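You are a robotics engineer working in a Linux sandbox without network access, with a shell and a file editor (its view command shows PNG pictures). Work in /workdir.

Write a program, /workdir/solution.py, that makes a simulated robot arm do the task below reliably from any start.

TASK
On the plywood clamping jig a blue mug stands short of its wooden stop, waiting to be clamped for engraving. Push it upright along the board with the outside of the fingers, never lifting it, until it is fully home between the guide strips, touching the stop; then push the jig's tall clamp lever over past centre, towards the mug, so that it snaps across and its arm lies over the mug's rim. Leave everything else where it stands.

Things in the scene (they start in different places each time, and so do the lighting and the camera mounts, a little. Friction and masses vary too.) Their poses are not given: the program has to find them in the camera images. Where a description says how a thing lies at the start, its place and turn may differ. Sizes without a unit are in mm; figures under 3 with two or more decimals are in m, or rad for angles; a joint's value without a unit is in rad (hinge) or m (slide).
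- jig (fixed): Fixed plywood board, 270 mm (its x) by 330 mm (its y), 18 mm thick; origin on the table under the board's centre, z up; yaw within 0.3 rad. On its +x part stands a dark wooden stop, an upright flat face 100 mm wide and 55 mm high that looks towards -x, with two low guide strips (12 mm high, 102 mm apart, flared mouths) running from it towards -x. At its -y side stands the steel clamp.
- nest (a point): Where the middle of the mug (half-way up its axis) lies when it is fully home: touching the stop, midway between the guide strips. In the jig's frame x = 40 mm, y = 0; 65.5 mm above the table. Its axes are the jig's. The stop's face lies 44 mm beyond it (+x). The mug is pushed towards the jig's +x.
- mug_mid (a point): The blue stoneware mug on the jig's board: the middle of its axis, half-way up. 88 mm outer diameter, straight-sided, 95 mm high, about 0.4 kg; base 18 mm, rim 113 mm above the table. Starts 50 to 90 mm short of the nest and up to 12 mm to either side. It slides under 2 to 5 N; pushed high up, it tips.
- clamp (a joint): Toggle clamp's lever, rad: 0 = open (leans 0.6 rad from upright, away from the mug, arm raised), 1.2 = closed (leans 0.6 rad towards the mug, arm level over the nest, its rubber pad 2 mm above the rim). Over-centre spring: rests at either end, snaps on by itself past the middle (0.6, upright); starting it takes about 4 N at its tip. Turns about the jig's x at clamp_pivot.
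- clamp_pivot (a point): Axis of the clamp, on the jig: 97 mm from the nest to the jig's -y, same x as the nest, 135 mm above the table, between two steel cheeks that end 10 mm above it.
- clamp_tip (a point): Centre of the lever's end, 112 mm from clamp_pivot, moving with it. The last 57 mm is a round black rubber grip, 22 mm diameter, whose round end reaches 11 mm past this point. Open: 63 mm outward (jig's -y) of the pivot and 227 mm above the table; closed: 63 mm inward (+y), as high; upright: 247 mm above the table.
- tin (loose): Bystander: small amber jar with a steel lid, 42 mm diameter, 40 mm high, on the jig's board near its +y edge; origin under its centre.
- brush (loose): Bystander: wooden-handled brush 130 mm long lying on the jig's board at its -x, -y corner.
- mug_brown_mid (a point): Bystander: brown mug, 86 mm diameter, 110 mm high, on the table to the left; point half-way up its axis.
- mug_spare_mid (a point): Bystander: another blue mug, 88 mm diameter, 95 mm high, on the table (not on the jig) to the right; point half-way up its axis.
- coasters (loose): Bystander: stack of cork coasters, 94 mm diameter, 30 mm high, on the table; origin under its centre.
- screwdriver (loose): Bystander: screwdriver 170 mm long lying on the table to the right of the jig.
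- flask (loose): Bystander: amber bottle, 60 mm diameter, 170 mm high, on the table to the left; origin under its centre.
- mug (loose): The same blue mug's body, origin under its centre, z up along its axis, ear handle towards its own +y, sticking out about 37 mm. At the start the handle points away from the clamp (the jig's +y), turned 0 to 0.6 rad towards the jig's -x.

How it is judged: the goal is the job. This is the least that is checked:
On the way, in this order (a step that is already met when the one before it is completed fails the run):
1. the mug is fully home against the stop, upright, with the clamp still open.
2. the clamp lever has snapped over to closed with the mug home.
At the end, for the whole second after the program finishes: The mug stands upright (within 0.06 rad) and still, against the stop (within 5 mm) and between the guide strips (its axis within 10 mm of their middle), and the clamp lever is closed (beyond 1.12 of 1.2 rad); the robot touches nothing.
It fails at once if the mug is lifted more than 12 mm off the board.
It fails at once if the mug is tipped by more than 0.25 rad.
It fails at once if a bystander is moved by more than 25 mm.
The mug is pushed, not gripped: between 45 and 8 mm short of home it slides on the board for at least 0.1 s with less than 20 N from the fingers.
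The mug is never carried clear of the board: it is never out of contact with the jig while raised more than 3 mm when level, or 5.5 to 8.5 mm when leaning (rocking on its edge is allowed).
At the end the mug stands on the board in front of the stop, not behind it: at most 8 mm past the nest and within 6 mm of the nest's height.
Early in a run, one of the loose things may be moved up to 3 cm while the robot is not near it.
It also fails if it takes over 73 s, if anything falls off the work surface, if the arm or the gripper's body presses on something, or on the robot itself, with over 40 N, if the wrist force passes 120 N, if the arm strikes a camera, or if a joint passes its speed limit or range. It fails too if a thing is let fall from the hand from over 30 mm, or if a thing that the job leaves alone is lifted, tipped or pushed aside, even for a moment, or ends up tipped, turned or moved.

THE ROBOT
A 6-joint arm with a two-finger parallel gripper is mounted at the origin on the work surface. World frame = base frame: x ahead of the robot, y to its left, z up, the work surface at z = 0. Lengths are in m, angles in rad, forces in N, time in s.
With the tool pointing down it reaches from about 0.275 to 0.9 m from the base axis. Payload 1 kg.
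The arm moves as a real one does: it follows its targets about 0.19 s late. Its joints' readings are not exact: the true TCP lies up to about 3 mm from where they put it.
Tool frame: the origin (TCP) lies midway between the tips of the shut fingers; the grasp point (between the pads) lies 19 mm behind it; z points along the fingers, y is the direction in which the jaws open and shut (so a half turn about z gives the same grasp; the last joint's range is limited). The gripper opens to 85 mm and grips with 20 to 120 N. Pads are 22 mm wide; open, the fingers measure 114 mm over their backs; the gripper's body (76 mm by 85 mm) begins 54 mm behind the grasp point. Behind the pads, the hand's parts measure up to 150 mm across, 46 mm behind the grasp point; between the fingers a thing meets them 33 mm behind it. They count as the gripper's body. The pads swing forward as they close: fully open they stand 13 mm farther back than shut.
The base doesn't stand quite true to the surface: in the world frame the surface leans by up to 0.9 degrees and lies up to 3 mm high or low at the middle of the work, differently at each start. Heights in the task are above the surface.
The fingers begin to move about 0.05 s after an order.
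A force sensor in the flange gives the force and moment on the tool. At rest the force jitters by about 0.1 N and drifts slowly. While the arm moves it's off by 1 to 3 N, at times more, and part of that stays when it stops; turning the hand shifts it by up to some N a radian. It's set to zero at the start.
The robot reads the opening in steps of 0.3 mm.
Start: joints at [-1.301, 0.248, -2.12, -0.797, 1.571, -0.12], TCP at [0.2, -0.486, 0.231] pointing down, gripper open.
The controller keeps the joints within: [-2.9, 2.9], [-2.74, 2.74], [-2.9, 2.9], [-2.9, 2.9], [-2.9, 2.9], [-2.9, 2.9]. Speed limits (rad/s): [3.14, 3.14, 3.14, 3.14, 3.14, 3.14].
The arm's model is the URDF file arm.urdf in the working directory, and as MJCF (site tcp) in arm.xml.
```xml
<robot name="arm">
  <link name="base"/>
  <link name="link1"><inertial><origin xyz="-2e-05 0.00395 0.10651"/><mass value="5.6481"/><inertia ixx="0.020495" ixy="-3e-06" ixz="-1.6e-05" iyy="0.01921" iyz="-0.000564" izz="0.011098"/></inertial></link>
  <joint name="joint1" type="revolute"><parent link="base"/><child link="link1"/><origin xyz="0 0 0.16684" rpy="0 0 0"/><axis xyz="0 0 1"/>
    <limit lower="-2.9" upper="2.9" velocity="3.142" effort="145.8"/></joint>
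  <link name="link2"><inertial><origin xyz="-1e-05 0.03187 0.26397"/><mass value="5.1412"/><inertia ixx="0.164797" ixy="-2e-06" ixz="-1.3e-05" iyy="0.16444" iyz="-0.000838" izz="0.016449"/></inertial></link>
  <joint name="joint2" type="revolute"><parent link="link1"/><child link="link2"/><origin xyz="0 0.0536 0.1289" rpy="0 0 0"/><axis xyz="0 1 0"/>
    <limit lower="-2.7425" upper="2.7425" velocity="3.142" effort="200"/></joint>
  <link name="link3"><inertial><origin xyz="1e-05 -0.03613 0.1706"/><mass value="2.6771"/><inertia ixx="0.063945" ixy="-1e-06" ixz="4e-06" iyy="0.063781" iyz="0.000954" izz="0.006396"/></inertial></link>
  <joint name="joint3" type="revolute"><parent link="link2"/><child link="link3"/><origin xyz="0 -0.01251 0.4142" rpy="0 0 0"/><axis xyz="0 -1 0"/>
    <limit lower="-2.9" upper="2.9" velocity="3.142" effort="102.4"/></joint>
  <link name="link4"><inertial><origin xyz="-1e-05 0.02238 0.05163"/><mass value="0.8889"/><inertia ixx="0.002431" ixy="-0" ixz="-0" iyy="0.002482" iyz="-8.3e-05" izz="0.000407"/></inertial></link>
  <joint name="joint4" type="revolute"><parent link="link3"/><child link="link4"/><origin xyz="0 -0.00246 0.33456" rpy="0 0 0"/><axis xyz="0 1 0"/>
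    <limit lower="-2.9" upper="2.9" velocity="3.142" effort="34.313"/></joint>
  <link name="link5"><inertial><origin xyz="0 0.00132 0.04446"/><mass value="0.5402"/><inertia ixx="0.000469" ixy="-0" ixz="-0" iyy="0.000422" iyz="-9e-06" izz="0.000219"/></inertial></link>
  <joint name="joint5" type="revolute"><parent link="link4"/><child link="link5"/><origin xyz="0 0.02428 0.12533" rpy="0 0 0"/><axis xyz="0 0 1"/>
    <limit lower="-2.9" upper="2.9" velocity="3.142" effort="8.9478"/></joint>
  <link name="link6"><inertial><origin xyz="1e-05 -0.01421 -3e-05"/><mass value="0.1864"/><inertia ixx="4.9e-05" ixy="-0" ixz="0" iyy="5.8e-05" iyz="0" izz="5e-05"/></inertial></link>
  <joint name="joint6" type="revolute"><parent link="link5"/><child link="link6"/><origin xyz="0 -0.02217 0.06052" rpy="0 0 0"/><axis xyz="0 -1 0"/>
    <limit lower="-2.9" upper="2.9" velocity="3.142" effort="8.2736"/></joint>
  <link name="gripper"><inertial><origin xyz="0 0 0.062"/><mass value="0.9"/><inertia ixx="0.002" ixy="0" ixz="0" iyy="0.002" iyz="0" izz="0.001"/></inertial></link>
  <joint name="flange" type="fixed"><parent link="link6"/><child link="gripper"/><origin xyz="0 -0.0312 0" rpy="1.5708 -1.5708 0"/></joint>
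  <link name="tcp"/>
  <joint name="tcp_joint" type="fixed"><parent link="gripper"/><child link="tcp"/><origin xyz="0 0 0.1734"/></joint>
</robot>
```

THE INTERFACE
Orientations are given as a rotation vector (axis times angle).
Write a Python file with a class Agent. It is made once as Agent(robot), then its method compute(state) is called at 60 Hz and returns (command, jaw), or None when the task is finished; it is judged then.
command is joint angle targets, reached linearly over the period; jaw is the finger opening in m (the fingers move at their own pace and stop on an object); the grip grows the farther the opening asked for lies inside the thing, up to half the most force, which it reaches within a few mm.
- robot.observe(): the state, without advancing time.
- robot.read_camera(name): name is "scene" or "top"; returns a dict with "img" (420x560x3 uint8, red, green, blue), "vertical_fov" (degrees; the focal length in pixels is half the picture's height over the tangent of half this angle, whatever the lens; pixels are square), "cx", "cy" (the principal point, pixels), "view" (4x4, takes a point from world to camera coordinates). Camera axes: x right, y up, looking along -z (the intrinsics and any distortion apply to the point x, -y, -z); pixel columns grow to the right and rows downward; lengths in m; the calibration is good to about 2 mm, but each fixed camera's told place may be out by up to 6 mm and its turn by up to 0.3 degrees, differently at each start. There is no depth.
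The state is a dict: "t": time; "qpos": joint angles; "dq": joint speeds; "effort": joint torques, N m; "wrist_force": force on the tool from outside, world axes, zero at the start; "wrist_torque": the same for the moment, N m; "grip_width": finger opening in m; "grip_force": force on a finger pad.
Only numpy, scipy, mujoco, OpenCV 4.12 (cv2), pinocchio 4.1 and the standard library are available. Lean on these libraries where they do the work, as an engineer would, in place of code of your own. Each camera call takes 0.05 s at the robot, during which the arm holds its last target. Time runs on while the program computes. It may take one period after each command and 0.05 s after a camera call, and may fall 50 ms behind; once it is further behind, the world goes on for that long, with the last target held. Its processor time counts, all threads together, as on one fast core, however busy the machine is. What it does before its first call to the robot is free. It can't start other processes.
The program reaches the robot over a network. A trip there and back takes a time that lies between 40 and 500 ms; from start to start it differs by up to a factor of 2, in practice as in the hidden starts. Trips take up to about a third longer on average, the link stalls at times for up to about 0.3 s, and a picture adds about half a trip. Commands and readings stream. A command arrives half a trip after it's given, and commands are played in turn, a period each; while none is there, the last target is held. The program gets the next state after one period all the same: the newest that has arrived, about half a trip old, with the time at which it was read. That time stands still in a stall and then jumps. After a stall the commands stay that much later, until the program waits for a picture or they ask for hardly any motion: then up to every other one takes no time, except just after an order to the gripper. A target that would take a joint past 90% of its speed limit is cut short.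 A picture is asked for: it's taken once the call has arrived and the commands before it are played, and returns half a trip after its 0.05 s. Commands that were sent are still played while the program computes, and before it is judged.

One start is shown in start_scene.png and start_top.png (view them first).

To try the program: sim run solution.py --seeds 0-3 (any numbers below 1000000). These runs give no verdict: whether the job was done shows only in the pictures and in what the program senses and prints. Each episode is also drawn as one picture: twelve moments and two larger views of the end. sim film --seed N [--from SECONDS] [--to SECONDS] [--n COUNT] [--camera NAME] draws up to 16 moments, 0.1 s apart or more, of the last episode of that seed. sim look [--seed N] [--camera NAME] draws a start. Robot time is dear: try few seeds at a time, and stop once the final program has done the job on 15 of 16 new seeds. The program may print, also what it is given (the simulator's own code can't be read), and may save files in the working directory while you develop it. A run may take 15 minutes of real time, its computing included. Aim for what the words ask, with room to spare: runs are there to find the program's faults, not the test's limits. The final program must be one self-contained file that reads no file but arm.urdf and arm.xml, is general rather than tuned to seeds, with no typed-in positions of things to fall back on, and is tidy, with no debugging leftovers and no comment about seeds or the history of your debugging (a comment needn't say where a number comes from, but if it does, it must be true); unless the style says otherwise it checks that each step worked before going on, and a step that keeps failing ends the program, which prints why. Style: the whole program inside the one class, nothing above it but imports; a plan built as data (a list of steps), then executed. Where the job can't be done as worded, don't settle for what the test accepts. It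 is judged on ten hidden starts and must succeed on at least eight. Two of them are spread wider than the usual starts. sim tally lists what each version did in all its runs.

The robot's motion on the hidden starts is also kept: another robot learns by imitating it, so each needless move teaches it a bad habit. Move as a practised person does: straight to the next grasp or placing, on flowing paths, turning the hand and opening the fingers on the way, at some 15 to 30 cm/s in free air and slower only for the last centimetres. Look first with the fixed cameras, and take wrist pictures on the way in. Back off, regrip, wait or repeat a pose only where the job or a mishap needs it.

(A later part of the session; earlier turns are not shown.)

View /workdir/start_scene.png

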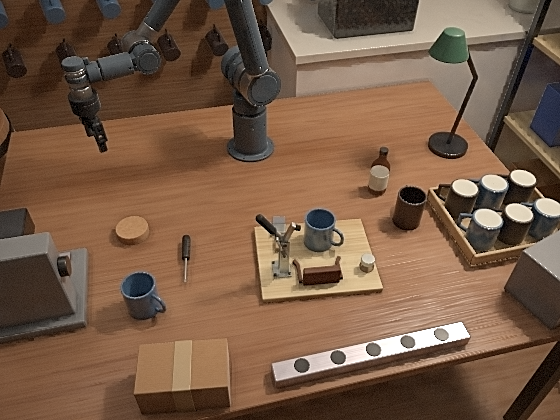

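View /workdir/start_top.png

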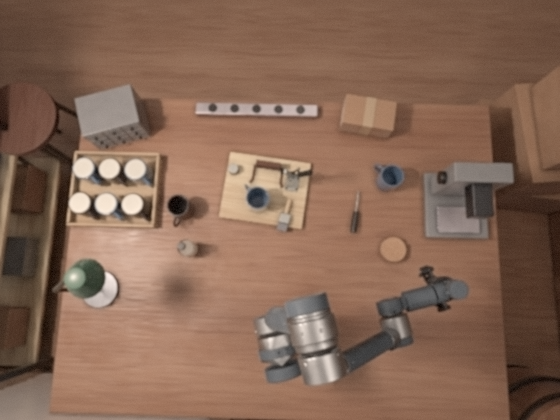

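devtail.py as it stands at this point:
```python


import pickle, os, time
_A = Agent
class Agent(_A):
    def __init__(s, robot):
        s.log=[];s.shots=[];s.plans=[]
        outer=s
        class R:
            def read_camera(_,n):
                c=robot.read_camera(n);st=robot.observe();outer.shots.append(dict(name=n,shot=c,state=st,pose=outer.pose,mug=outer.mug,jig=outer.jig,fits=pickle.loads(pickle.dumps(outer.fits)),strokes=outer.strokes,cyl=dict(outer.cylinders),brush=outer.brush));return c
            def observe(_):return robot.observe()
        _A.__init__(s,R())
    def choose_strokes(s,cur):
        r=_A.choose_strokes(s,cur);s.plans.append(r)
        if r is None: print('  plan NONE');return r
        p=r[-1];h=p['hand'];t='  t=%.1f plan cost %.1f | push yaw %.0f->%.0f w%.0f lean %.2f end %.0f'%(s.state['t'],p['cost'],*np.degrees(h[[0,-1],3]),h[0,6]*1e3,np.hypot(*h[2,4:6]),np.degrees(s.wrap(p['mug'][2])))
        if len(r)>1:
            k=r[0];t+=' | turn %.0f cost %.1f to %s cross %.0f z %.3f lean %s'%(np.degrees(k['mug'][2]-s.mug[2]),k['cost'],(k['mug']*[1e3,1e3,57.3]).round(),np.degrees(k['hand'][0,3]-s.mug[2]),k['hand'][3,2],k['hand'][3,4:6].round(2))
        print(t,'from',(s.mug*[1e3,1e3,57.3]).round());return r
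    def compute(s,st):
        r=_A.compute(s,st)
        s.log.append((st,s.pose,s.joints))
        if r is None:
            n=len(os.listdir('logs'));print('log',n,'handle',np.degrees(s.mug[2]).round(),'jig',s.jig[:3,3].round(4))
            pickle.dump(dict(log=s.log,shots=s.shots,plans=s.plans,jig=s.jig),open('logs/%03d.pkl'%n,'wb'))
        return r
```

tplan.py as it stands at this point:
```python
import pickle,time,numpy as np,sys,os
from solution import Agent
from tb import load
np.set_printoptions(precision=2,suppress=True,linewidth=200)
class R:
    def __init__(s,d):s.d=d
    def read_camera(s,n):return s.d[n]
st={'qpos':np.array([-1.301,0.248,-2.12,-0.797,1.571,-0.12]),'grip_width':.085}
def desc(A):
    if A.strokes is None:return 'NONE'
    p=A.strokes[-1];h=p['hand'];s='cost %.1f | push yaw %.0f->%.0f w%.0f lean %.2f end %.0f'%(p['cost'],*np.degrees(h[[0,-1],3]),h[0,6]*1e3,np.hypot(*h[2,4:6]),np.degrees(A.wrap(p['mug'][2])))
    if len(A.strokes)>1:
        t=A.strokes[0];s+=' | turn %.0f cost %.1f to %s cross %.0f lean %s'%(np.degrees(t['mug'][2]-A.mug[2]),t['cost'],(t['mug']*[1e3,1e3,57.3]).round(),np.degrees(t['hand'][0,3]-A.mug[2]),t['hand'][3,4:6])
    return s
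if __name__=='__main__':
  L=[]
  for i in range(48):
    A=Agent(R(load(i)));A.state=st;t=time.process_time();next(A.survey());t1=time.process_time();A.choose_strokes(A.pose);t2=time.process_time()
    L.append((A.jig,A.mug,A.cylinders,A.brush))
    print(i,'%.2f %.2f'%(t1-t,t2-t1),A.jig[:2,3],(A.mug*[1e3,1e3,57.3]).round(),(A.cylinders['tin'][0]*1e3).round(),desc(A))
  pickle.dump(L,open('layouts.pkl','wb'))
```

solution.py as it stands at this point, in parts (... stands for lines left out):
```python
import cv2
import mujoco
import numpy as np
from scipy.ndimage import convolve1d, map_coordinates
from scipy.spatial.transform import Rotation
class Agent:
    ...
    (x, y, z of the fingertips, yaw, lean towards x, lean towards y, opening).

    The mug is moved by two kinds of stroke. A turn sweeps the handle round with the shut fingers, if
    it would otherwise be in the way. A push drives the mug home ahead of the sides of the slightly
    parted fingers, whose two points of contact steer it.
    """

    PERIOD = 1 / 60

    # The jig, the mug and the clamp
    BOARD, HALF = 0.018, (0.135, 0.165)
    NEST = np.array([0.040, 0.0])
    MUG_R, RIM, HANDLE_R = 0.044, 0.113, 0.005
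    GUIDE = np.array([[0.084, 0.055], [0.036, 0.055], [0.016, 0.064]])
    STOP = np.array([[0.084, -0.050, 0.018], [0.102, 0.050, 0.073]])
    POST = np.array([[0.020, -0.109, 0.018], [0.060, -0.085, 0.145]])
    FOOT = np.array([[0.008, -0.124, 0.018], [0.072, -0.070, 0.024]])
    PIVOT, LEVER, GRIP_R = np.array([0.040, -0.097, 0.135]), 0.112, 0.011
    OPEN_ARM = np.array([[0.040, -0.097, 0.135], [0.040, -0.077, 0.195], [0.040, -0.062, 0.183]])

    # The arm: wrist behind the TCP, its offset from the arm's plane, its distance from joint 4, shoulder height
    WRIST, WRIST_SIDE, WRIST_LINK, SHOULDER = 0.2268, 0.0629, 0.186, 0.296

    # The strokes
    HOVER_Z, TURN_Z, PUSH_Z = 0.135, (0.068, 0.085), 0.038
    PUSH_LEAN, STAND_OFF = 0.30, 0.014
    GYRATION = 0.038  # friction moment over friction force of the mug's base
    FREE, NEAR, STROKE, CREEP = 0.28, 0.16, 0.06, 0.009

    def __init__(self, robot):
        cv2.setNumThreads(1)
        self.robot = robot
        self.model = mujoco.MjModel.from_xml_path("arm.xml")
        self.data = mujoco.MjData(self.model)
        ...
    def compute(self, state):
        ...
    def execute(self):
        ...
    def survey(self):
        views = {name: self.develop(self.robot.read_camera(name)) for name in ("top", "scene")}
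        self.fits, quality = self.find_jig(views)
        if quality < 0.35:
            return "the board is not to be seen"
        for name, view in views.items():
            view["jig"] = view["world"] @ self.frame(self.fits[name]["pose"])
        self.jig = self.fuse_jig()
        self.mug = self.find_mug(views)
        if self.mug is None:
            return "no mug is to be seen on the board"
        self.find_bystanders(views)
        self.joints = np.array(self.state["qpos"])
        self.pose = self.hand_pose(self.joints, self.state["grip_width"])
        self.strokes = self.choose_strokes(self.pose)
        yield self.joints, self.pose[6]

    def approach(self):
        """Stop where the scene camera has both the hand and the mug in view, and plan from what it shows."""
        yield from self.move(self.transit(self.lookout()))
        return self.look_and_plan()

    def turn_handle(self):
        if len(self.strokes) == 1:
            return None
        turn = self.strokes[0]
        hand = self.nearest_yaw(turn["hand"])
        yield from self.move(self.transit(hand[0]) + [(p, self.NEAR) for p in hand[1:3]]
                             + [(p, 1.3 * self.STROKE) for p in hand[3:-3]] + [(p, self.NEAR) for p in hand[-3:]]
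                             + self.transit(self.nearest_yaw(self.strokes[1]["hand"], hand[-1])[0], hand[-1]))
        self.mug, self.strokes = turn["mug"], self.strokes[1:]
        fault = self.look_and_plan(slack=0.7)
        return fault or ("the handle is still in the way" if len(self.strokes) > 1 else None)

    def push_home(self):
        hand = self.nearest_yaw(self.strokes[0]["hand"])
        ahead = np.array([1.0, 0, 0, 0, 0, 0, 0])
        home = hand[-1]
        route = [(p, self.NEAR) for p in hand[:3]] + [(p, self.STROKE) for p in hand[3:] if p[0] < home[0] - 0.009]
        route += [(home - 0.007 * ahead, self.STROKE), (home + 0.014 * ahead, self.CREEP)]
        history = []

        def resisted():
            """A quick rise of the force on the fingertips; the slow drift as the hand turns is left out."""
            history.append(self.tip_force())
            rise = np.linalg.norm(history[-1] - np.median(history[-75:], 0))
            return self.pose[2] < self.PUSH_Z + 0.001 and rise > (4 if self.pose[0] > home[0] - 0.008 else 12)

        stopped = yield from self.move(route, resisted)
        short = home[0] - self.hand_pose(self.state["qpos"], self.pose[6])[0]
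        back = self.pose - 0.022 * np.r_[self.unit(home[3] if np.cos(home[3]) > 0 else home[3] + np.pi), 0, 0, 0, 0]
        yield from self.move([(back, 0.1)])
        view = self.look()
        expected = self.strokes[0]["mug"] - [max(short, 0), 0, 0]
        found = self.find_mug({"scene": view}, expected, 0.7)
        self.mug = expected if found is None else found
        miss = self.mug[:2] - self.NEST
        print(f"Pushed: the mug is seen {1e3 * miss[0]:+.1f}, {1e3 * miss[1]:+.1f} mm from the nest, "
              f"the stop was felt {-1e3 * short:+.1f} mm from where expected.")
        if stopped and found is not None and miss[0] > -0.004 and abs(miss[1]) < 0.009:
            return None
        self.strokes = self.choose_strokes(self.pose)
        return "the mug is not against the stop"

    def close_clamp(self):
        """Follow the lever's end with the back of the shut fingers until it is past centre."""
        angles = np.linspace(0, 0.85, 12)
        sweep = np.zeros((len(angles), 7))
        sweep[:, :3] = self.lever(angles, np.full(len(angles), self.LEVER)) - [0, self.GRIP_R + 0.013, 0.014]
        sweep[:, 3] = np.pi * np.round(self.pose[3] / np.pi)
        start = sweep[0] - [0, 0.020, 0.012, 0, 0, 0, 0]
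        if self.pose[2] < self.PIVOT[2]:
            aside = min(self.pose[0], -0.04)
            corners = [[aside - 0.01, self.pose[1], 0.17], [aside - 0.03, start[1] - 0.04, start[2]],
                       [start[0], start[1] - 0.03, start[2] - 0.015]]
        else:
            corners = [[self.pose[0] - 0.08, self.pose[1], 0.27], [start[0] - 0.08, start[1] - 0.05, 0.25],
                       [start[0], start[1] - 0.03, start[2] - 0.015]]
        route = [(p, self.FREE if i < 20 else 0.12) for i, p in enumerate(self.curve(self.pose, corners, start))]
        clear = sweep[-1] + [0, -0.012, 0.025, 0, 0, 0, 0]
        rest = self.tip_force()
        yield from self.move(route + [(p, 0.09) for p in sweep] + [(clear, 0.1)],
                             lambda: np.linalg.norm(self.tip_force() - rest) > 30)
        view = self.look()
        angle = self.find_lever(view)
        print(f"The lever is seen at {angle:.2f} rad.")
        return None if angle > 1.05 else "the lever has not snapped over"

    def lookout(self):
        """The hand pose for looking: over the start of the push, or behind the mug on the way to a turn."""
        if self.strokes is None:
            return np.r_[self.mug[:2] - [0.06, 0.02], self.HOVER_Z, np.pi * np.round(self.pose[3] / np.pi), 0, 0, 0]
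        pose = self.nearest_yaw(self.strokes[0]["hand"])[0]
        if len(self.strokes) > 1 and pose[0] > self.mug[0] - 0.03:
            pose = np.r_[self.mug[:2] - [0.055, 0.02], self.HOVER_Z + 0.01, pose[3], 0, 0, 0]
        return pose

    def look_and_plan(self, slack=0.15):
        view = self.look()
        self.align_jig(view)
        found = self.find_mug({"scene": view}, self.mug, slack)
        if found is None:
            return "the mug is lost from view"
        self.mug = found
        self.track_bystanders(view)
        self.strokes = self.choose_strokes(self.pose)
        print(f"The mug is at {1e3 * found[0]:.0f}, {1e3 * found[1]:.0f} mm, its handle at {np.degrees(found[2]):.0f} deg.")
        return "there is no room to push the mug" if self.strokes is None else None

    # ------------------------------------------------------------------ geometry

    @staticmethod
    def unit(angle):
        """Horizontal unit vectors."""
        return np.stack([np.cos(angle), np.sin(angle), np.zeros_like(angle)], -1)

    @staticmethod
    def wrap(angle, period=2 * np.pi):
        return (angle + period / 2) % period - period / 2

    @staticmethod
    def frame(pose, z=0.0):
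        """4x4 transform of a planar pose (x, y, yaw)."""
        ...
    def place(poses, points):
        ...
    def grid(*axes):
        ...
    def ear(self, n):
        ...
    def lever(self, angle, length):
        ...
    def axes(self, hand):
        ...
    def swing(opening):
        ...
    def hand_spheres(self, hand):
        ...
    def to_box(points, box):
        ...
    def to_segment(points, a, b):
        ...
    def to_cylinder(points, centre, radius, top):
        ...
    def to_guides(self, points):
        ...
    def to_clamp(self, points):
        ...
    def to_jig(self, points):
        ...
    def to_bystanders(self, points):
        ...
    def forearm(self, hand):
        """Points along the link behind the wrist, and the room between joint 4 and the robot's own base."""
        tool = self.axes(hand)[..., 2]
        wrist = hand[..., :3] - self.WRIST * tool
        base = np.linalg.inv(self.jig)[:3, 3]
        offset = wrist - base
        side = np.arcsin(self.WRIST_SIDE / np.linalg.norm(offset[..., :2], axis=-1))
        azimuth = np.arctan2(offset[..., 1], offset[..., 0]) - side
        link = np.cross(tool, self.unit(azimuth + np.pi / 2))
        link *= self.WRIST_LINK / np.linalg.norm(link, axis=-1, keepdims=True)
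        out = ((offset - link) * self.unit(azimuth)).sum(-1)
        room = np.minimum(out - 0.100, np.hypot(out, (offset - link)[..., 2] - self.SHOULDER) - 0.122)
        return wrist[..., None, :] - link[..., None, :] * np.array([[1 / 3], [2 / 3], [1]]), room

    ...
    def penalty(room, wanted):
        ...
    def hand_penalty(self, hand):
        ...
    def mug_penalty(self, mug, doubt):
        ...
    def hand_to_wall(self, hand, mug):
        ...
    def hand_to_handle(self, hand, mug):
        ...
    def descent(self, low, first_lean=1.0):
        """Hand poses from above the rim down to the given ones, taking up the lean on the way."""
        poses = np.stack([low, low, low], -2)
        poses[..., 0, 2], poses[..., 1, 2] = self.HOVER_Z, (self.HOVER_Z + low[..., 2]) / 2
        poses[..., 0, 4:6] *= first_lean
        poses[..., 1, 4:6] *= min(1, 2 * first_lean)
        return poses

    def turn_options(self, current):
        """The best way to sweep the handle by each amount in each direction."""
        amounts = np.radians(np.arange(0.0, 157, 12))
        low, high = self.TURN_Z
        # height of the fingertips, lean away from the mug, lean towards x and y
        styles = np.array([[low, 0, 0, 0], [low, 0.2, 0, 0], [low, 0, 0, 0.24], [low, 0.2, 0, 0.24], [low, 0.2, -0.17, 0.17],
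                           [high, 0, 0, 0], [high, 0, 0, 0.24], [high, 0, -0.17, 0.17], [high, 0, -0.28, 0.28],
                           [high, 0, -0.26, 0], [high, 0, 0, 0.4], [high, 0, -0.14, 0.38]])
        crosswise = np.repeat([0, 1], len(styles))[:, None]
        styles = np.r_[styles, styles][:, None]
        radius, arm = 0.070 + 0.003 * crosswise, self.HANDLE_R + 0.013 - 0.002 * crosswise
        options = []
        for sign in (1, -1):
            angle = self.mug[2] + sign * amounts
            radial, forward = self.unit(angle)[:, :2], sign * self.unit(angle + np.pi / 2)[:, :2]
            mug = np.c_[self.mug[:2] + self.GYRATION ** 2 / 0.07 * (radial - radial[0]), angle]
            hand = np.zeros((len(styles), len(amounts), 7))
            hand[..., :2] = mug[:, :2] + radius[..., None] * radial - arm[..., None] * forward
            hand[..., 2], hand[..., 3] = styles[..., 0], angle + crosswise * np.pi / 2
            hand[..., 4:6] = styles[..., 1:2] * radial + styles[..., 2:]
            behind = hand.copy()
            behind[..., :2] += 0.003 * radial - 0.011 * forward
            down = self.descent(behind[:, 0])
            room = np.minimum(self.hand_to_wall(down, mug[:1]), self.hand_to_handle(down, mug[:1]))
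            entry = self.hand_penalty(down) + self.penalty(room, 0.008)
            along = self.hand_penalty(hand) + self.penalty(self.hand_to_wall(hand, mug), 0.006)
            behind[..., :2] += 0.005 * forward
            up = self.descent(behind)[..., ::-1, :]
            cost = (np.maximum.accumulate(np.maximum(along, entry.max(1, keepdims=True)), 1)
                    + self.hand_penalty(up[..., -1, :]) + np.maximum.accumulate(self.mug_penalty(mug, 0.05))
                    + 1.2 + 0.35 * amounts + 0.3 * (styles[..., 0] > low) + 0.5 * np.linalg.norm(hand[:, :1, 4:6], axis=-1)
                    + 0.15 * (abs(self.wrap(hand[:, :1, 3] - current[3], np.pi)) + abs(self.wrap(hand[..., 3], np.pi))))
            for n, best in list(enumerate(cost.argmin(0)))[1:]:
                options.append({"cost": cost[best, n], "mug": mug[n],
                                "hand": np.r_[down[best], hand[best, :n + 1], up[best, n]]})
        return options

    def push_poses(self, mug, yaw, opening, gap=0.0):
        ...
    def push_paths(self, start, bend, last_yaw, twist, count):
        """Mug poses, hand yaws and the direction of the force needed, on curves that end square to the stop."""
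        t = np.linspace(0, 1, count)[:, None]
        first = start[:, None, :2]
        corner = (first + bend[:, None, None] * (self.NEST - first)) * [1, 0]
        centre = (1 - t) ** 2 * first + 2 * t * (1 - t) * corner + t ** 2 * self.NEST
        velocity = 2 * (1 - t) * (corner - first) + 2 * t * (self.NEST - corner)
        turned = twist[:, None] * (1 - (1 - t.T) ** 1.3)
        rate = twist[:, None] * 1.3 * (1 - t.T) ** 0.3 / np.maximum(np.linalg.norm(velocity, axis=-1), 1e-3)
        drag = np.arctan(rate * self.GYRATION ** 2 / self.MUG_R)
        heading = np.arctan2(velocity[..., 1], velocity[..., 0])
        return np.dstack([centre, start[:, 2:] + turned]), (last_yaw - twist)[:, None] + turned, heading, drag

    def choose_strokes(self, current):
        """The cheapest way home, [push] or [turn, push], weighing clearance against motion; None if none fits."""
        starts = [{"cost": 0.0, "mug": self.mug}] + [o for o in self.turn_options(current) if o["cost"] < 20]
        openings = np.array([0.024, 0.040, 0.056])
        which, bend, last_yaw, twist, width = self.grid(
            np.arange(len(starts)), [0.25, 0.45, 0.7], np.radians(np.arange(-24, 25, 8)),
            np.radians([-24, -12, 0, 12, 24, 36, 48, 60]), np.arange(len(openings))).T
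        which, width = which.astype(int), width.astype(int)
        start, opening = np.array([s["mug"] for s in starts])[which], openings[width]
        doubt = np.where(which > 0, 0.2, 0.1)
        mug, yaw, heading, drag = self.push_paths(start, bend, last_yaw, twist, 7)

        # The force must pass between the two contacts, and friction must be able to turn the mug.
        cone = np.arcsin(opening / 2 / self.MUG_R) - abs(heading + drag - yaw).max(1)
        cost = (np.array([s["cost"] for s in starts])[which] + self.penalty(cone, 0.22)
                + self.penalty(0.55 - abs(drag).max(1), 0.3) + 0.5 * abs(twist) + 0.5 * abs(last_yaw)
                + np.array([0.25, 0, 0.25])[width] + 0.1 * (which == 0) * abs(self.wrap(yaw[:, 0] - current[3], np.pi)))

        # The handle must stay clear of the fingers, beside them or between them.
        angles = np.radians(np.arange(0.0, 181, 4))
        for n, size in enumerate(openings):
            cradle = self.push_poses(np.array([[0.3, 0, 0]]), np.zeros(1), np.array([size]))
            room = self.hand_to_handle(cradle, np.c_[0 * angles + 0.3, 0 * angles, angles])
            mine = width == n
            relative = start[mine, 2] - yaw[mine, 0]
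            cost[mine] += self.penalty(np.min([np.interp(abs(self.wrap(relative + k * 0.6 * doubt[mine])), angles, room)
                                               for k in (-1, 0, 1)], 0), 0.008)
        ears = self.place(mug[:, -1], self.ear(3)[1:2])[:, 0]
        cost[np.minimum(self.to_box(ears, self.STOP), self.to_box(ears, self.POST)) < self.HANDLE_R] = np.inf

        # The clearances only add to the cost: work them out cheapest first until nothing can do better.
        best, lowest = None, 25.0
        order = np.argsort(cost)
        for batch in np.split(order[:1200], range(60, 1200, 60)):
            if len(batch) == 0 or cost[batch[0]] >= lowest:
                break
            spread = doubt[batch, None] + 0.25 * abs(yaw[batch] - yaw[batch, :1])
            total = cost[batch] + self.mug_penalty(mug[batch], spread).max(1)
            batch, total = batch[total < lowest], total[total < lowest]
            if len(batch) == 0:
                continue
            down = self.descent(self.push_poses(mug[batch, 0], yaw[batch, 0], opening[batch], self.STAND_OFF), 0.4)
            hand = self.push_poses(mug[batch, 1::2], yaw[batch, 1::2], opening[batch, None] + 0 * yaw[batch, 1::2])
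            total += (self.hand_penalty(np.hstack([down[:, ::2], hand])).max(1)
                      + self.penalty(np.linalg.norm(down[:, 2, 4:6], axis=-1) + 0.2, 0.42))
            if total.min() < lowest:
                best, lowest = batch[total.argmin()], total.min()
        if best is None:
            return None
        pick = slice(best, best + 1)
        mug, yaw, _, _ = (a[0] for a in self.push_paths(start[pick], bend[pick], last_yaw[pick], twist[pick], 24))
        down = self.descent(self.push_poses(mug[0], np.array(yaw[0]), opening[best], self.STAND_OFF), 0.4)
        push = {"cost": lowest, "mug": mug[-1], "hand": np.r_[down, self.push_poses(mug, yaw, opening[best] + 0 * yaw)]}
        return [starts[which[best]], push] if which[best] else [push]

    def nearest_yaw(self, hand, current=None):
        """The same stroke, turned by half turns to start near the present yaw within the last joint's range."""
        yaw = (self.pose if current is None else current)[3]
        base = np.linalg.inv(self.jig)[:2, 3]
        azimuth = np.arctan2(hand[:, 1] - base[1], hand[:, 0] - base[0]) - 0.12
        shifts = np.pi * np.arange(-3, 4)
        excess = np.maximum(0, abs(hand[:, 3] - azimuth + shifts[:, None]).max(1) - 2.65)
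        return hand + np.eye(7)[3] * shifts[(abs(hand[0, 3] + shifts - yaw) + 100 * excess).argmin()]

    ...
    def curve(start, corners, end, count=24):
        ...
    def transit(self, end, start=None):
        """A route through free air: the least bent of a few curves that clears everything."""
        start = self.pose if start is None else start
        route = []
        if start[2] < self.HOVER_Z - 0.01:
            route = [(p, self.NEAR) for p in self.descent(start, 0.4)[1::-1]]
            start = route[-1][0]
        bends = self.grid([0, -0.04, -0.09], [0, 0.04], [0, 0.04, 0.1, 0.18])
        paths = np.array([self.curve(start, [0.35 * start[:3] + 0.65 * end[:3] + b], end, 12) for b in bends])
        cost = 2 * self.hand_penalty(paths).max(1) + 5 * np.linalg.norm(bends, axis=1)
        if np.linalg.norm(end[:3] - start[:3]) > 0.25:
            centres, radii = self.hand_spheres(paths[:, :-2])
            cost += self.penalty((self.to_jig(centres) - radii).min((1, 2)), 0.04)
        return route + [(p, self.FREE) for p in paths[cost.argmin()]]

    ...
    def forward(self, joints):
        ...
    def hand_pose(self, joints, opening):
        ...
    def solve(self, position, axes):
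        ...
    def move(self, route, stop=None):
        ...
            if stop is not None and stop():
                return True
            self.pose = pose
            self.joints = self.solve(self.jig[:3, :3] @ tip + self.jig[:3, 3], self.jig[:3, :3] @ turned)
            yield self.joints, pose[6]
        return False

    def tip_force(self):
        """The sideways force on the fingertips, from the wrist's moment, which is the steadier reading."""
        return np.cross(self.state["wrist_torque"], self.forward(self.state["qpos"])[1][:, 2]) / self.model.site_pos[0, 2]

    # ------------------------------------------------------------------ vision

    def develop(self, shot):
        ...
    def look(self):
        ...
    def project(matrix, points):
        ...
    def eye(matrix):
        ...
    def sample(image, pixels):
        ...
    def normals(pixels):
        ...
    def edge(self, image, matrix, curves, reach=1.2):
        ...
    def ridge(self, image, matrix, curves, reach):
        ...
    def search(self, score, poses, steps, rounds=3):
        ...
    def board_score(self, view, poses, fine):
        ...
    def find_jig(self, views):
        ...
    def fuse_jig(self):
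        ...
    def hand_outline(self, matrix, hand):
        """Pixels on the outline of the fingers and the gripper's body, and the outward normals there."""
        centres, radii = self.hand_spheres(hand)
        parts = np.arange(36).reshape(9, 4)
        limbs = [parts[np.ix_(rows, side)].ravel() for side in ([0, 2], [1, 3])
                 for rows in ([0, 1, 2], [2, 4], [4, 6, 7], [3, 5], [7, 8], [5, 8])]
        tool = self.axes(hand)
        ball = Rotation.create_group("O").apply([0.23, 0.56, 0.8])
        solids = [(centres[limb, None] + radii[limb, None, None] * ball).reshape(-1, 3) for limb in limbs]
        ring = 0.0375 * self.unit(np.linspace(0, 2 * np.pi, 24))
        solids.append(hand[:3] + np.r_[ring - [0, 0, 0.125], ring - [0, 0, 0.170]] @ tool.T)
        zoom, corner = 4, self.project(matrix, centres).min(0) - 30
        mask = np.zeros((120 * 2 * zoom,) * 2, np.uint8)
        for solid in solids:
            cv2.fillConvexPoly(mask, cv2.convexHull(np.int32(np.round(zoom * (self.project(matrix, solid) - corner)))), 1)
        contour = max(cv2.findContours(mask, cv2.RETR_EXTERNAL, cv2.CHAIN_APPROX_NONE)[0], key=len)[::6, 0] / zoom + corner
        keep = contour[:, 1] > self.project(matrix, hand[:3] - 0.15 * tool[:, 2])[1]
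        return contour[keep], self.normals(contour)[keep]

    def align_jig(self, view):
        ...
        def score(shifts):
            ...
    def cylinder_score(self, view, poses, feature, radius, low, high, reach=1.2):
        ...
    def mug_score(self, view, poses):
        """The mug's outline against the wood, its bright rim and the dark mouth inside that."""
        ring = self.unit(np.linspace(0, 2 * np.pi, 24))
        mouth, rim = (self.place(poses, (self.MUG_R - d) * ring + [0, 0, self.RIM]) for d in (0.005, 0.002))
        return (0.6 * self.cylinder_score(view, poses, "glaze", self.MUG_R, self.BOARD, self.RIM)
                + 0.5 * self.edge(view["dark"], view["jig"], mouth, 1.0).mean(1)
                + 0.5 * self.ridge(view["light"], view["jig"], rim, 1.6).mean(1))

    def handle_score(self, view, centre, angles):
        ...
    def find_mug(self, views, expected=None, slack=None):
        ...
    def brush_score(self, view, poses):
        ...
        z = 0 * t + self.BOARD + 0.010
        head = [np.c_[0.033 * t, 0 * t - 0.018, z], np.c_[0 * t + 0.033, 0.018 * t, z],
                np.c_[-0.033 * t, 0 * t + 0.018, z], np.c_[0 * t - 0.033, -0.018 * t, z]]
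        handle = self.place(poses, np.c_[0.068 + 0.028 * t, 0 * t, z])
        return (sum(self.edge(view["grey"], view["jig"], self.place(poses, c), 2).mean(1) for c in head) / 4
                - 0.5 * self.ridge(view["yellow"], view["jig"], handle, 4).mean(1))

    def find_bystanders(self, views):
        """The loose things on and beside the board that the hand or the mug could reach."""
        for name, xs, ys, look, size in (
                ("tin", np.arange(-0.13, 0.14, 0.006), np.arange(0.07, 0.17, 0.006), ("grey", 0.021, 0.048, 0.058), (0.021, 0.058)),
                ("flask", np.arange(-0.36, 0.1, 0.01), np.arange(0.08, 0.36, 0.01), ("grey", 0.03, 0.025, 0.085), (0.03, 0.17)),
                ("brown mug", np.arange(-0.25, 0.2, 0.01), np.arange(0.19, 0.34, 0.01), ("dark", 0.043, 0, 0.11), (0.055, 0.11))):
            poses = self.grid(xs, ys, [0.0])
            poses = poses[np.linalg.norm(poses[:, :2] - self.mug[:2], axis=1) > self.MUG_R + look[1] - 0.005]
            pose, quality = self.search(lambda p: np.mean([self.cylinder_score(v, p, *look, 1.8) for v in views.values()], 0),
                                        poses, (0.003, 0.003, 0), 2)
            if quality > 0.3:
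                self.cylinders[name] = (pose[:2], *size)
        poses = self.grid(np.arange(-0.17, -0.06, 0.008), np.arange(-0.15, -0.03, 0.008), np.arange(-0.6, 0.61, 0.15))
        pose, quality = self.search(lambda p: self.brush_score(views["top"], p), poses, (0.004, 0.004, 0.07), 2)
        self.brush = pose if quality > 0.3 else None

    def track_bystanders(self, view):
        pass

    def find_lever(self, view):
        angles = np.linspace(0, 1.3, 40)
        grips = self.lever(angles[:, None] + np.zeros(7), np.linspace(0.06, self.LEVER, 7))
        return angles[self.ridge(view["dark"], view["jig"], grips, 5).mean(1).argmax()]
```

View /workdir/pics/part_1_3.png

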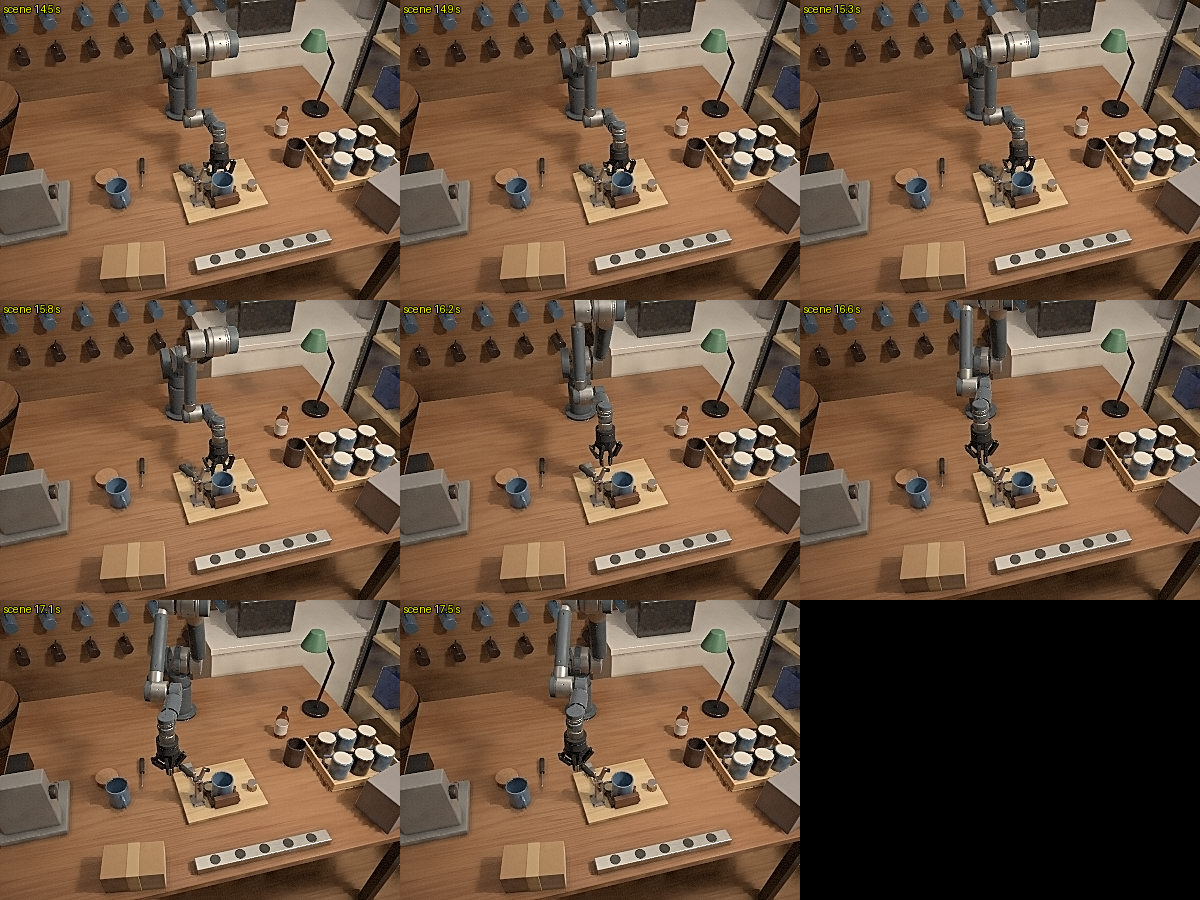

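```bash
cd /workdir; python - <<'E'
s=open('solution.py').read()
def rep(a,b,n=1):
    global s
    assert a in s,a
    s=s.replace(a,b)
def between(a,b,t):
    global s
    i=s.index(a);j=s.index(b,i);s=s[:i]+t+s[j:]
between("    def approach(self):","    # ------------------------------------------------------------------ geometry",'''    def approach(self):
        """Stop where the scene camera has both the hand and the mug in view, and plan from what it shows."""
        yield from self.move(self.transit(self.lookout()))
        return (yield from self.look_and_plan(0.15))

    def turn_handle(self):
        if len(self.strokes) == 1:
            return None
        turn, push = self.strokes
        hand = turn["hand"]
        speeds = [self.NEAR] * 3 + [1.3 * self.STROKE] * (len(hand) - 6) + [self.NEAR] * 3
        route = self.transit(hand[0]) + list(zip(hand, speeds)) + self.transit(push["hand"][0], hand[-1])
        if (yield from self.move(route, self.guard(lambda: 20))):
            yield from self.move(self.transit(self.lookout()))
        self.mug = turn["mug"]
        fault = yield from self.look_and_plan(0.7)
        return fault or ("the handle is still in the way" if len(self.strokes) > 1 else None)

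    def push_home(self):
        push = self.strokes[0]
        hand, home, ahead = push["hand"], push["hand"][-1], np.eye(7)[0]
        slow = home[0] - 0.004
        route = [(p, self.NEAR) for p in hand[:3]] + [(p, self.STROKE) for p in hand[3:] if p[0] < slow - 0.002]
        route += [(home - 0.004 * ahead, self.STROKE / 2)] * int(hand[2, 0] < slow) + [(home + 0.014 * ahead, self.CREEP)]
        stopped = yield from self.move(route, self.guard(lambda: 3 if self.pose[0] > slow else 14))
        beyond = self.hand_pose(self.state["qpos"], self.pose[6])[0] - home[0]
        yield from self.move([(self.pose - 0.02 * np.r_[self.unit(self.pose[3]), 0, 0, 0, 0], 0.1)])
        self.mug = push["mug"] + [min(beyond, 0), 0, 0]
        found = self.find_mug({"scene": self.look()}, self.mug, 0.4)
        if found is None:
            return "the mug is lost from view"
        self.mug, miss = found, found[:2] - self.NEST
        print(f"Pushed: the mug is seen {1e3 * miss[0]:+.1f}, {1e3 * miss[1]:+.1f} mm from the nest; "
              f"the hand stopped {1e3 * beyond:+.1f} mm from where the stop was expected.")
        if stopped and miss[0] > -0.003 and abs(miss[1]) < 0.009:
            return None
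        self.strokes = self.choose_strokes()
        return "the mug is not against the stop"

    def close_clamp(self):
        """Push the lever's end past centre with the side of the shut fingers.

        The fingers rise a little faster than the grip does, so that friction helps the lever over.
        """
        angles = np.linspace(0, 0.85, 12)
        sweep = np.zeros((len(angles), 7))
        sweep[:, :3] = self.lever(angles, np.full(len(angles), self.LEVER))
        sweep[:, 1] -= self.GRIP_R + 0.012
        sweep[:, 2] -= np.interp(angles, [0, 0.6], [0.024, 0.011])
        sweep[:, 3] = np.pi / 2 if self.pose[3] > 0 else -np.pi / 2
        sweep[:, 5] = -0.1
        start = sweep[0] - [0, 0.014, 0.008, 0, 0, 0, 0]
        if self.pose[2] < self.PIVOT[2]:
            aside = min(self.pose[0], -0.04)
            corners = [[aside - 0.01, self.pose[1], 0.18], [aside - 0.03, start[1] - 0.04, 0.21]]
        else:
            corners = [[self.pose[0] - 0.08, self.pose[1], 0.27], [start[0] - 0.08, start[1] - 0.04, 0.25]]
        path = self.curve(self.pose, corners + [start[:3] - [0, 0.03, 0.012]], start)
        clear = sweep[-1] + [0, -0.015, 0.02, 0, 0, 0, 0]
        route = [(p, self.FREE) for p in path[:-4]] + [(p, 0.1) for p in [*path[-4:], *sweep, clear]]
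        yield from self.move(route, self.guard(lambda: 25))
        angle = self.find_lever(self.look())
        if angle < 1.1:
            yield from self.hold(0.5)
            angle = self.find_lever(self.look())
        print(f"The lever is seen at {angle:.2f} rad.")
        return None if angle >= 1.1 else "the lever has not snapped over"

    def lookout(self):
        """The hand pose for looking: over the start of the push, or behind the mug on the way to a turn."""
        pose = np.zeros(7) if self.strokes is None else self.strokes[0]["hand"][0]
        if self.strokes is None or pose[0] > self.mug[0] - 0.03 and len(self.strokes) > 1:
            yaw = np.clip(pose[3], self.pose[3] - 2.4, self.pose[3] + 2.4)
            return np.r_[self.mug[:2] - [0.05, 0.02], self.HOVER_Z + 0.01, yaw, 0, 0, 0]
        return pose

    def look_and_plan(self, slack):
        yield from self.hold(self.LAG)
        view = self.look()
        self.align_jig(view)
        found = self.find_mug({"scene": view}, self.mug, slack)
        if found is None:
            return "the mug is lost from view"
        self.mug = found
        self.track_bystanders(view)
        self.strokes = self.choose_strokes()
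        print(f"The mug is at {1e3 * found[0]:.0f}, {1e3 * found[1]:.0f} mm, its handle at {np.degrees(found[2]):.0f} deg.")
        return "there is no room to push the mug" if self.strokes is None else None

''')
rep("self.choose_strokes(self.pose)","self.choose_strokes()")
rep("def choose_strokes(self, current):","def choose_strokes(self):")
rep("self.turn_options(current)","self.turn_options()")
rep("def turn_options(self, current):","def turn_options(self):")
rep("PERIOD = 1 / 60","PERIOD, LAG = 1 / 60, 0.2")
rep("0.06, 0.009","0.06, 0.006")
rep("abs(self.wrap(yaw[:, 0] - current[3], np.pi))","abs(yaw[:, 0] - self.pose[3])")
between("                    + 0.15 * (abs(self.wrap(hand","        return options",'''                    + twisting.min(0))
            for n, best in list(enumerate(cost.argmin(0)))[1:]:
                poses = np.r_[down[best], hand[best, :n + 1], up[best, n]]
                poses[:, 3] += half_turns[twisting[:, best, n].argmin()]
                options.append({"cost": cost[best, n], "mug": mug[n], "hand": poses})
''')
rep('''            cost = (np.maximum.accumulate(np.maximum(along''','''            yaws = hand[..., 3] + half_turns[:, None, None]
            beyond_range = np.maximum.accumulate(abs(yaws - azimuth - 0.1), -1) > 2.55
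            twisting = 0.15 * abs(yaws[..., :1] - self.pose[3]) + 0.35 * abs(yaws) + 100 * beyond_range
            cost = (np.maximum.accumulate(np.maximum(along''')
rep('''        options = []
''','''        offset = self.mug[:2] - np.linalg.inv(self.jig)[:2, 3]
        azimuth, half_turns = np.arctan2(offset[1], offset[0]), np.pi * np.arange(-3, 3)
        options = []
''')
between("    def nearest_yaw","    @staticmethod\n    def curve","")
rep('''        corner = (first + bend[:, None, None] * (self.NEST - first)) * [1, 0]
        centre = (1 - t) ** 2 * first + 2 * t * (1 - t) * corner + t ** 2 * self.NEST
        velocity = 2 * (1 - t) * (corner - first) + 2 * t * (self.NEST - corner)
''','''        # A mug that is already between the guides need not be centred as well.
        last = self.NEST + [0, 1] * np.clip(first, -0.005, 0.005) * np.clip(first[..., :1] / 0.02, 0, 1)
        corner = last + (1 - bend[:, None, None]) * (first - last) * [1, 0]
        centre = (1 - t) ** 2 * first + 2 * t * (1 - t) * corner + t ** 2 * last
        velocity = 2 * (1 - t) * (corner - first) + 2 * t * (last - corner) + [0.01, 0]
''')
rep('''    def tip_force(self):''','''    def hold(self, seconds):
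        for _ in range(round(seconds / self.PERIOD)):
            yield self.joints, self.pose[6]

    def guard(self, limit):
        """A stop condition: a quick rise in the force on the fingertips. The sensor's slow drift is left out."""
        history = []

        def exceeded():
            history.append(self.tip_force())
            return np.linalg.norm(history[-1] - np.median(history[-75:], 0)) > limit()

        return exceeded

    def tip_force(self):''')
rep('''        return route + [(p, self.FREE) for p in paths[cost.argmin()]]''','''        path = paths[cost.argmin()]
        return route + [(p, self.FREE) for p in path[:-1]] + [(end, self.NEAR)]''')
rep('''        tool = self.axes(hand)
        ball''','''        limbs.append(parts[8])
        tool = self.axes(hand)
        ball''')
rep("ring + [0, 0, self.RIM]) for d in (0.005, 0.002))","ring + [0, 0, self.RIM + 0.002])\n                      for d in (0.005, 0.002))")
between("    def find_bystanders","    def find_lever",'''    def find_bystanders(self, views):
        """The loose things on and beside the board that the hand or the mug could reach."""
        for name, thing in self.ROUND_THINGS.items():
            poses = self.grid(np.arange(*thing["x"]), np.arange(*thing["y"]), [0.0])
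            pose, quality = self.find_cylinder(list(views.values()), thing["look"], poses)
            if quality > 0.3:
                self.cylinders[name] = (pose[:2], *thing["size"])
        poses = self.grid(np.arange(-0.17, -0.06, 0.008), np.arange(-0.15, -0.03, 0.008), np.arange(-0.6, 0.61, 0.15))
        pose, quality = self.search(lambda p: self.brush_score(views["top"], p), poses, (0.004, 0.004, 0.07), 2)
        self.brush = pose if quality > 0.3 else None

    def find_cylinder(self, views, look, poses):
        poses = poses[np.linalg.norm(poses[:, :2] - self.mug[:2], axis=1) > self.MUG_R + look[1] - 0.01]
        return self.search(lambda p: np.mean([self.cylinder_score(v, p, *look, 1.8) for v in views], 0),
                           poses, (0.003, 0.003, 0), 2)

    def track_bystanders(self, view):
        """Follow a bystander that has clearly been moved since it was found."""
        shifts = self.grid(*2 * [np.arange(-0.035, 0.036, 0.005)], [0.0])
        still = np.linalg.norm(shifts, axis=1) < 0.008
        for name, (centre, *size) in self.cylinders.items():
            look, poses = self.ROUND_THINGS[name]["look"], np.r_[centre, 0] + shifts
            pose, quality = self.find_cylinder([view], look, poses)
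            if quality > max(0.3, 0.1 + self.cylinder_score(view, poses[still], *look, 1.8).max()):
                self.cylinders[name] = (pose[:2], *size)
        if self.brush is not None:
            scores = self.brush_score(view, self.brush + shifts)
            if scores.max() > max(0.4, 0.15 + scores[still].max()):
                self.brush = self.brush + shifts[scores.argmax()]

''')
rep('''    # The arm: wrist''','''    # Bystanders: where to search, the part to look for (feature, radius, heights), and the radius and height to avoid
    ROUND_THINGS = {
        "tin": {"x": (-0.13, 0.14, 0.006), "y": (0.07, 0.17, 0.006),
                "look": ("grey", 0.021, 0.048, 0.058), "size": (0.021, 0.058)},
        "flask": {"x": (-0.36, 0.1, 0.01), "y": (0.08, 0.36, 0.01),
                  "look": ("grey", 0.030, 0.025, 0.085), "size": (0.030, 0.170)},
        "brown mug": {"x": (-0.25, 0.2, 0.01), "y": (0.19, 0.34, 0.01),
                      "look": ("dark", 0.043, 0.0, 0.110), "size": (0.055, 0.110)},
    }

    # The arm: wrist''')
open('solution.py','w').write(s)
E
sed -i 's/def choose_strokes(s,cur)/def choose_strokes(s)/;s/choose_strokes(s,cur)/choose_strokes(s)/' devtail.py; sed -i 's/choose_strokes(A.pose)/choose_strokes()/' tplan.py
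cat > tlever.py <<'E'
import numpy as np
from solution import Agent
np.set_printoptions(precision=0,suppress=True,linewidth=200)
A=Agent(None);A.jig=A.frame([.45,0,0])
for yaw in(-.42,0,.42):
    A.pose=A.push_poses(np.array([[.04,0,0]]),np.array([yaw]),np.array([.056]))[0];A.pose[:3]-=.015*A.unit(np.array(yaw))
    def mv(route,stop=None):
        P=np.array([p for p,_ in route])[:24];c,r=A.hand_spheres(P);print((A.to_jig(c)-r).min(1)*1e3);print(A.hand_to_wall(P,np.array([.04,0,0]))[:8]*1e3,A.forearm(P)[1][:8]*1e3);yield 0
    A.move=mv;next(A.close_clamp())
E
python tlever.py; OMP_NUM_THREADS=1 python tplan.py | awk '$0 ~ /turn|NONE/' | cut -c1-200
```

```text
[39. 61. 76. 72. 60. 50. 44. 39. 40. 43. 33. 23. 17. 15. 15. 18. 22. 25. 25. 24. 23. 21. 19. 15.]
[14. 10.  6.  9. 23. 38. 53. 68.] [79. 70. 63. 61. 62. 67. 76. 86.]
[54. 60. 62. 63. 56. 50. 45. 44. 47. 43. 33. 23. 18. 18. 18. 20. 23. 27. 26. 25. 23. 21. 19. 15.]
[15. 13. 12. 17. 30. 46. 62. 77.] [69. 60. 56. 56. 60. 68. 78. 90.]
[18. 19. 21. 29. 31. 33. 31. 28. 26. 24. 24. 24. 25. 27. 30. 30. 30. 29. 28. 27. 25. 22. 19. 15.]
[17. 22. 29. 39. 53. 68. 83. 98.] [ 76.  69.  67.  69.  74.  82.  92. 104.]
1 0.18 0.04 [0.62 0.04] [-71.  65.  -6.] [ 14. 133.] NONE
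3 0.24 0.10 [0.58 0.04] [-52.  35. -12.] [ 43. 133.] cost 2.6 | push yaw -32->-8 w40 lean 0.30 end 96 | turn 84 cost 2.3 to [-66.  58.  72.] cross -90 lean [0.   0.24]
6 0.23 0.08 [0.46 0.1 ] [-61.  29. -14.] [ 32. 135.] cost 2.6 | push yaw -24->0 w40 lean 0.30 end 106 | turn 96 cost 2.4 to [-78.  54.  82.] cross -90 lean [0.   0.24]
8 0.24 0.08 [0.61 0.24] [-59.  26. -36.] [-43. 136.] cost 2.5 | push yaw -40->8 w40 lean 0.30 end 84 | turn 72 cost 2.1 to [-59.  50.  36.] cross 0 lean [0. 0.]
9 0.20 0.06 [0.59 0.02] [-59.   6.  14.] [-56. 136.] cost 1.8 | push yaw 0->0 w40 lean 0.30 end 74 | turn 60 cost 1.8 to [-74.  20.  74.] cross -90 lean [0.19 0.05]
15 0.24 0.09 [0.48 0.06] [-43.  19. -24.] [  2. 139.] cost 3.0 | push yaw -40->8 w40 lean 0.30 end 84 | turn 60 cost 2.3 to [-46.  40.  36.] cross 0 lean [-0.17  0.17]
19 0.34 0.11 [0.63 0.13] [-50.  -7.  -2.] [-16. 138.] cost 2.9 | push yaw 0->0 w40 lean 0.30 end 82 | turn 84 cost 2.9 to [-68.  14.  82.] cross -90 lean [0.  0.4]
21 0.21 0.06 [0.57 0.15] [-34.  12.  14.] [ 74. 138.] cost 1.9 | push yaw -8->-8 w40 lean 0.30 end 86 | turn 72 cost 1.8 to [-53.  28.  86.] cross -90 lean [0.19 0.05]
23 0.21 0.06 [0.47 0.16] [-39.   1. -10.] [ 41. 138.] cost 3.2 | push yaw -8->-8 w40 lean 0.30 end 86 | turn 96 cost 3.1 to [-58.  25.  86.] cross -90 lean [0.  0.4]
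24 0.21 0.07 [0.48 0.11] [-60.   2.  14.] [ 44. 139.] cost 1.8 | push yaw 0->0 w40 lean 0.27 end 74 | turn 60 cost 1.8 to [-75.  16.  74.] cross -90 lean [0.19 0.05]
25 0.22 0.09 [0.59 0.02] [-64.  38.  -8.] [-43. 135.] cost 2.9 | push yaw -44->16 w56 lean 0.30 end 88 | turn 36 cost 1.7 to [-66.  50.  28.] cross 0 lean [0. 0.]
26 0.27 0.06 [0.61 0.  ] [-57.  22.  24.] [ 17. 135.] cost 1.8 | push yaw -8->-8 w40 lean 0.30 end 84 | turn 60 cost 1.7 to [-74.  34.  84.] cross -90 lean [0.18 0.08]
27 0.34 0.10 [0.56 0.03] [-28.  15.   2.] [-20. 138.] cost 2.3 | push yaw -36->0 w40 lean 0.30 end 86 | turn 48 cost 1.9 to [-35.  30.  50.] cross -90 lean [0.2  0.01]
29 0.26 0.08 [ 0.56 -0.03] [-60.  25.  -4.] [-58. 135.] cost 2.6 | push yaw -36->0 w40 lean 0.30 end 80 | turn 48 cost 2.3 to [-66.  40.  44.] cross -90 lean [0.   0.24]
30 0.27 0.12 [0.59 0.05] [-46.  21. -10.] [ -5. 138.] cost 3.2 | push yaw -36->0 w40 lean 0.30 end 86 | turn 60 cost 2.3 to [-53.  40.  50.] cross -90 lean [0.   0.24]
32 0.36 0.16 [0.6  0.12] [-68.  83.   0.] [ 53. 136.] cost 4.3 | push yaw -8->-8 w56 lean 0.30 end -72 | turn -72 cost 2.2 to [-82.  63. -72.] cross 0 lean [0. 0.]
36 0.28 0.08 [ 0.46 -0.02] [-40.  17. -26.] [-25. 136.] cost 2.8 | push yaw -36->0 w40 lean 0.30 end 82 | turn 72 cost 2.4 to [-44.  41.  46.] cross 0 lean [-0.17  0.17]
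37 0.40 0.16 [0.64 0.02] [-59.   7. -36.] [-34. 133.] cost 3.0 | push yaw 0->0 w40 lean 0.30 end -120 | turn -84 cost 3.0 to [ -87.    1. -120.] cross 0 lean [-0.26  0.  ]
38 0.41 0.11 [0.55 0.11] [-48. -10. -38.] [  1. 139.] cost 5.9 | push yaw 8->-16 w40 lean 0.30 end -74 | turn -12 cost 2.7 to [-51. -14. -50.] cross 0 lean [0.  0.4]
39 0.22 0.07 [ 0.45 -0.02] [-33.   7.  18.] [-46. 139.] cost 2.0 | push yaw -24->0 w40 lean 0.20 end 78 | turn 36 cost 1.7 to [-41.  17.  54.] cross -90 lean [0.19 0.06]
42 0.37 0.14 [0.63 0.09] [-52.   6. -12.] [-41. 138.] cost 3.1 | push yaw -24->0 w40 lean 0.30 end 84 | turn 72 cost 2.8 to [-62.  28.  60.] cross 0 lean [-0.26  0.  ]
43 0.35 0.14 [ 0.47 -0.01] [-22.   6. -32.] [ -4. 139.] cost 10.4 | push yaw 4->-8 w40 lean 0.28 end -128 | turn -84 cost 10.1 to [ -49.   -2. -116.] cross 0 lean [-0.28  0.28]
46 0.27 0.08 [ 0.5  -0.02] [-51.  35. -38.] [  8. 139.] cost 2.6 | push yaw -8->-8 w40 lean 0.21 end -122 | turn -84 cost 2.6 to [ -78.   30. -122.] cross 0 lean [0. 0.]
47 0.20 0.07 [ 0.5  -0.02] [-52.   3.   6.] [ 13. 138.] cost 2.2 | push yaw 0->0 w40 lean 0.30 end 90 | turn 84 cost 2.2 to [-73.  21.  90.] cross -90 lean [0.   0.24]
```

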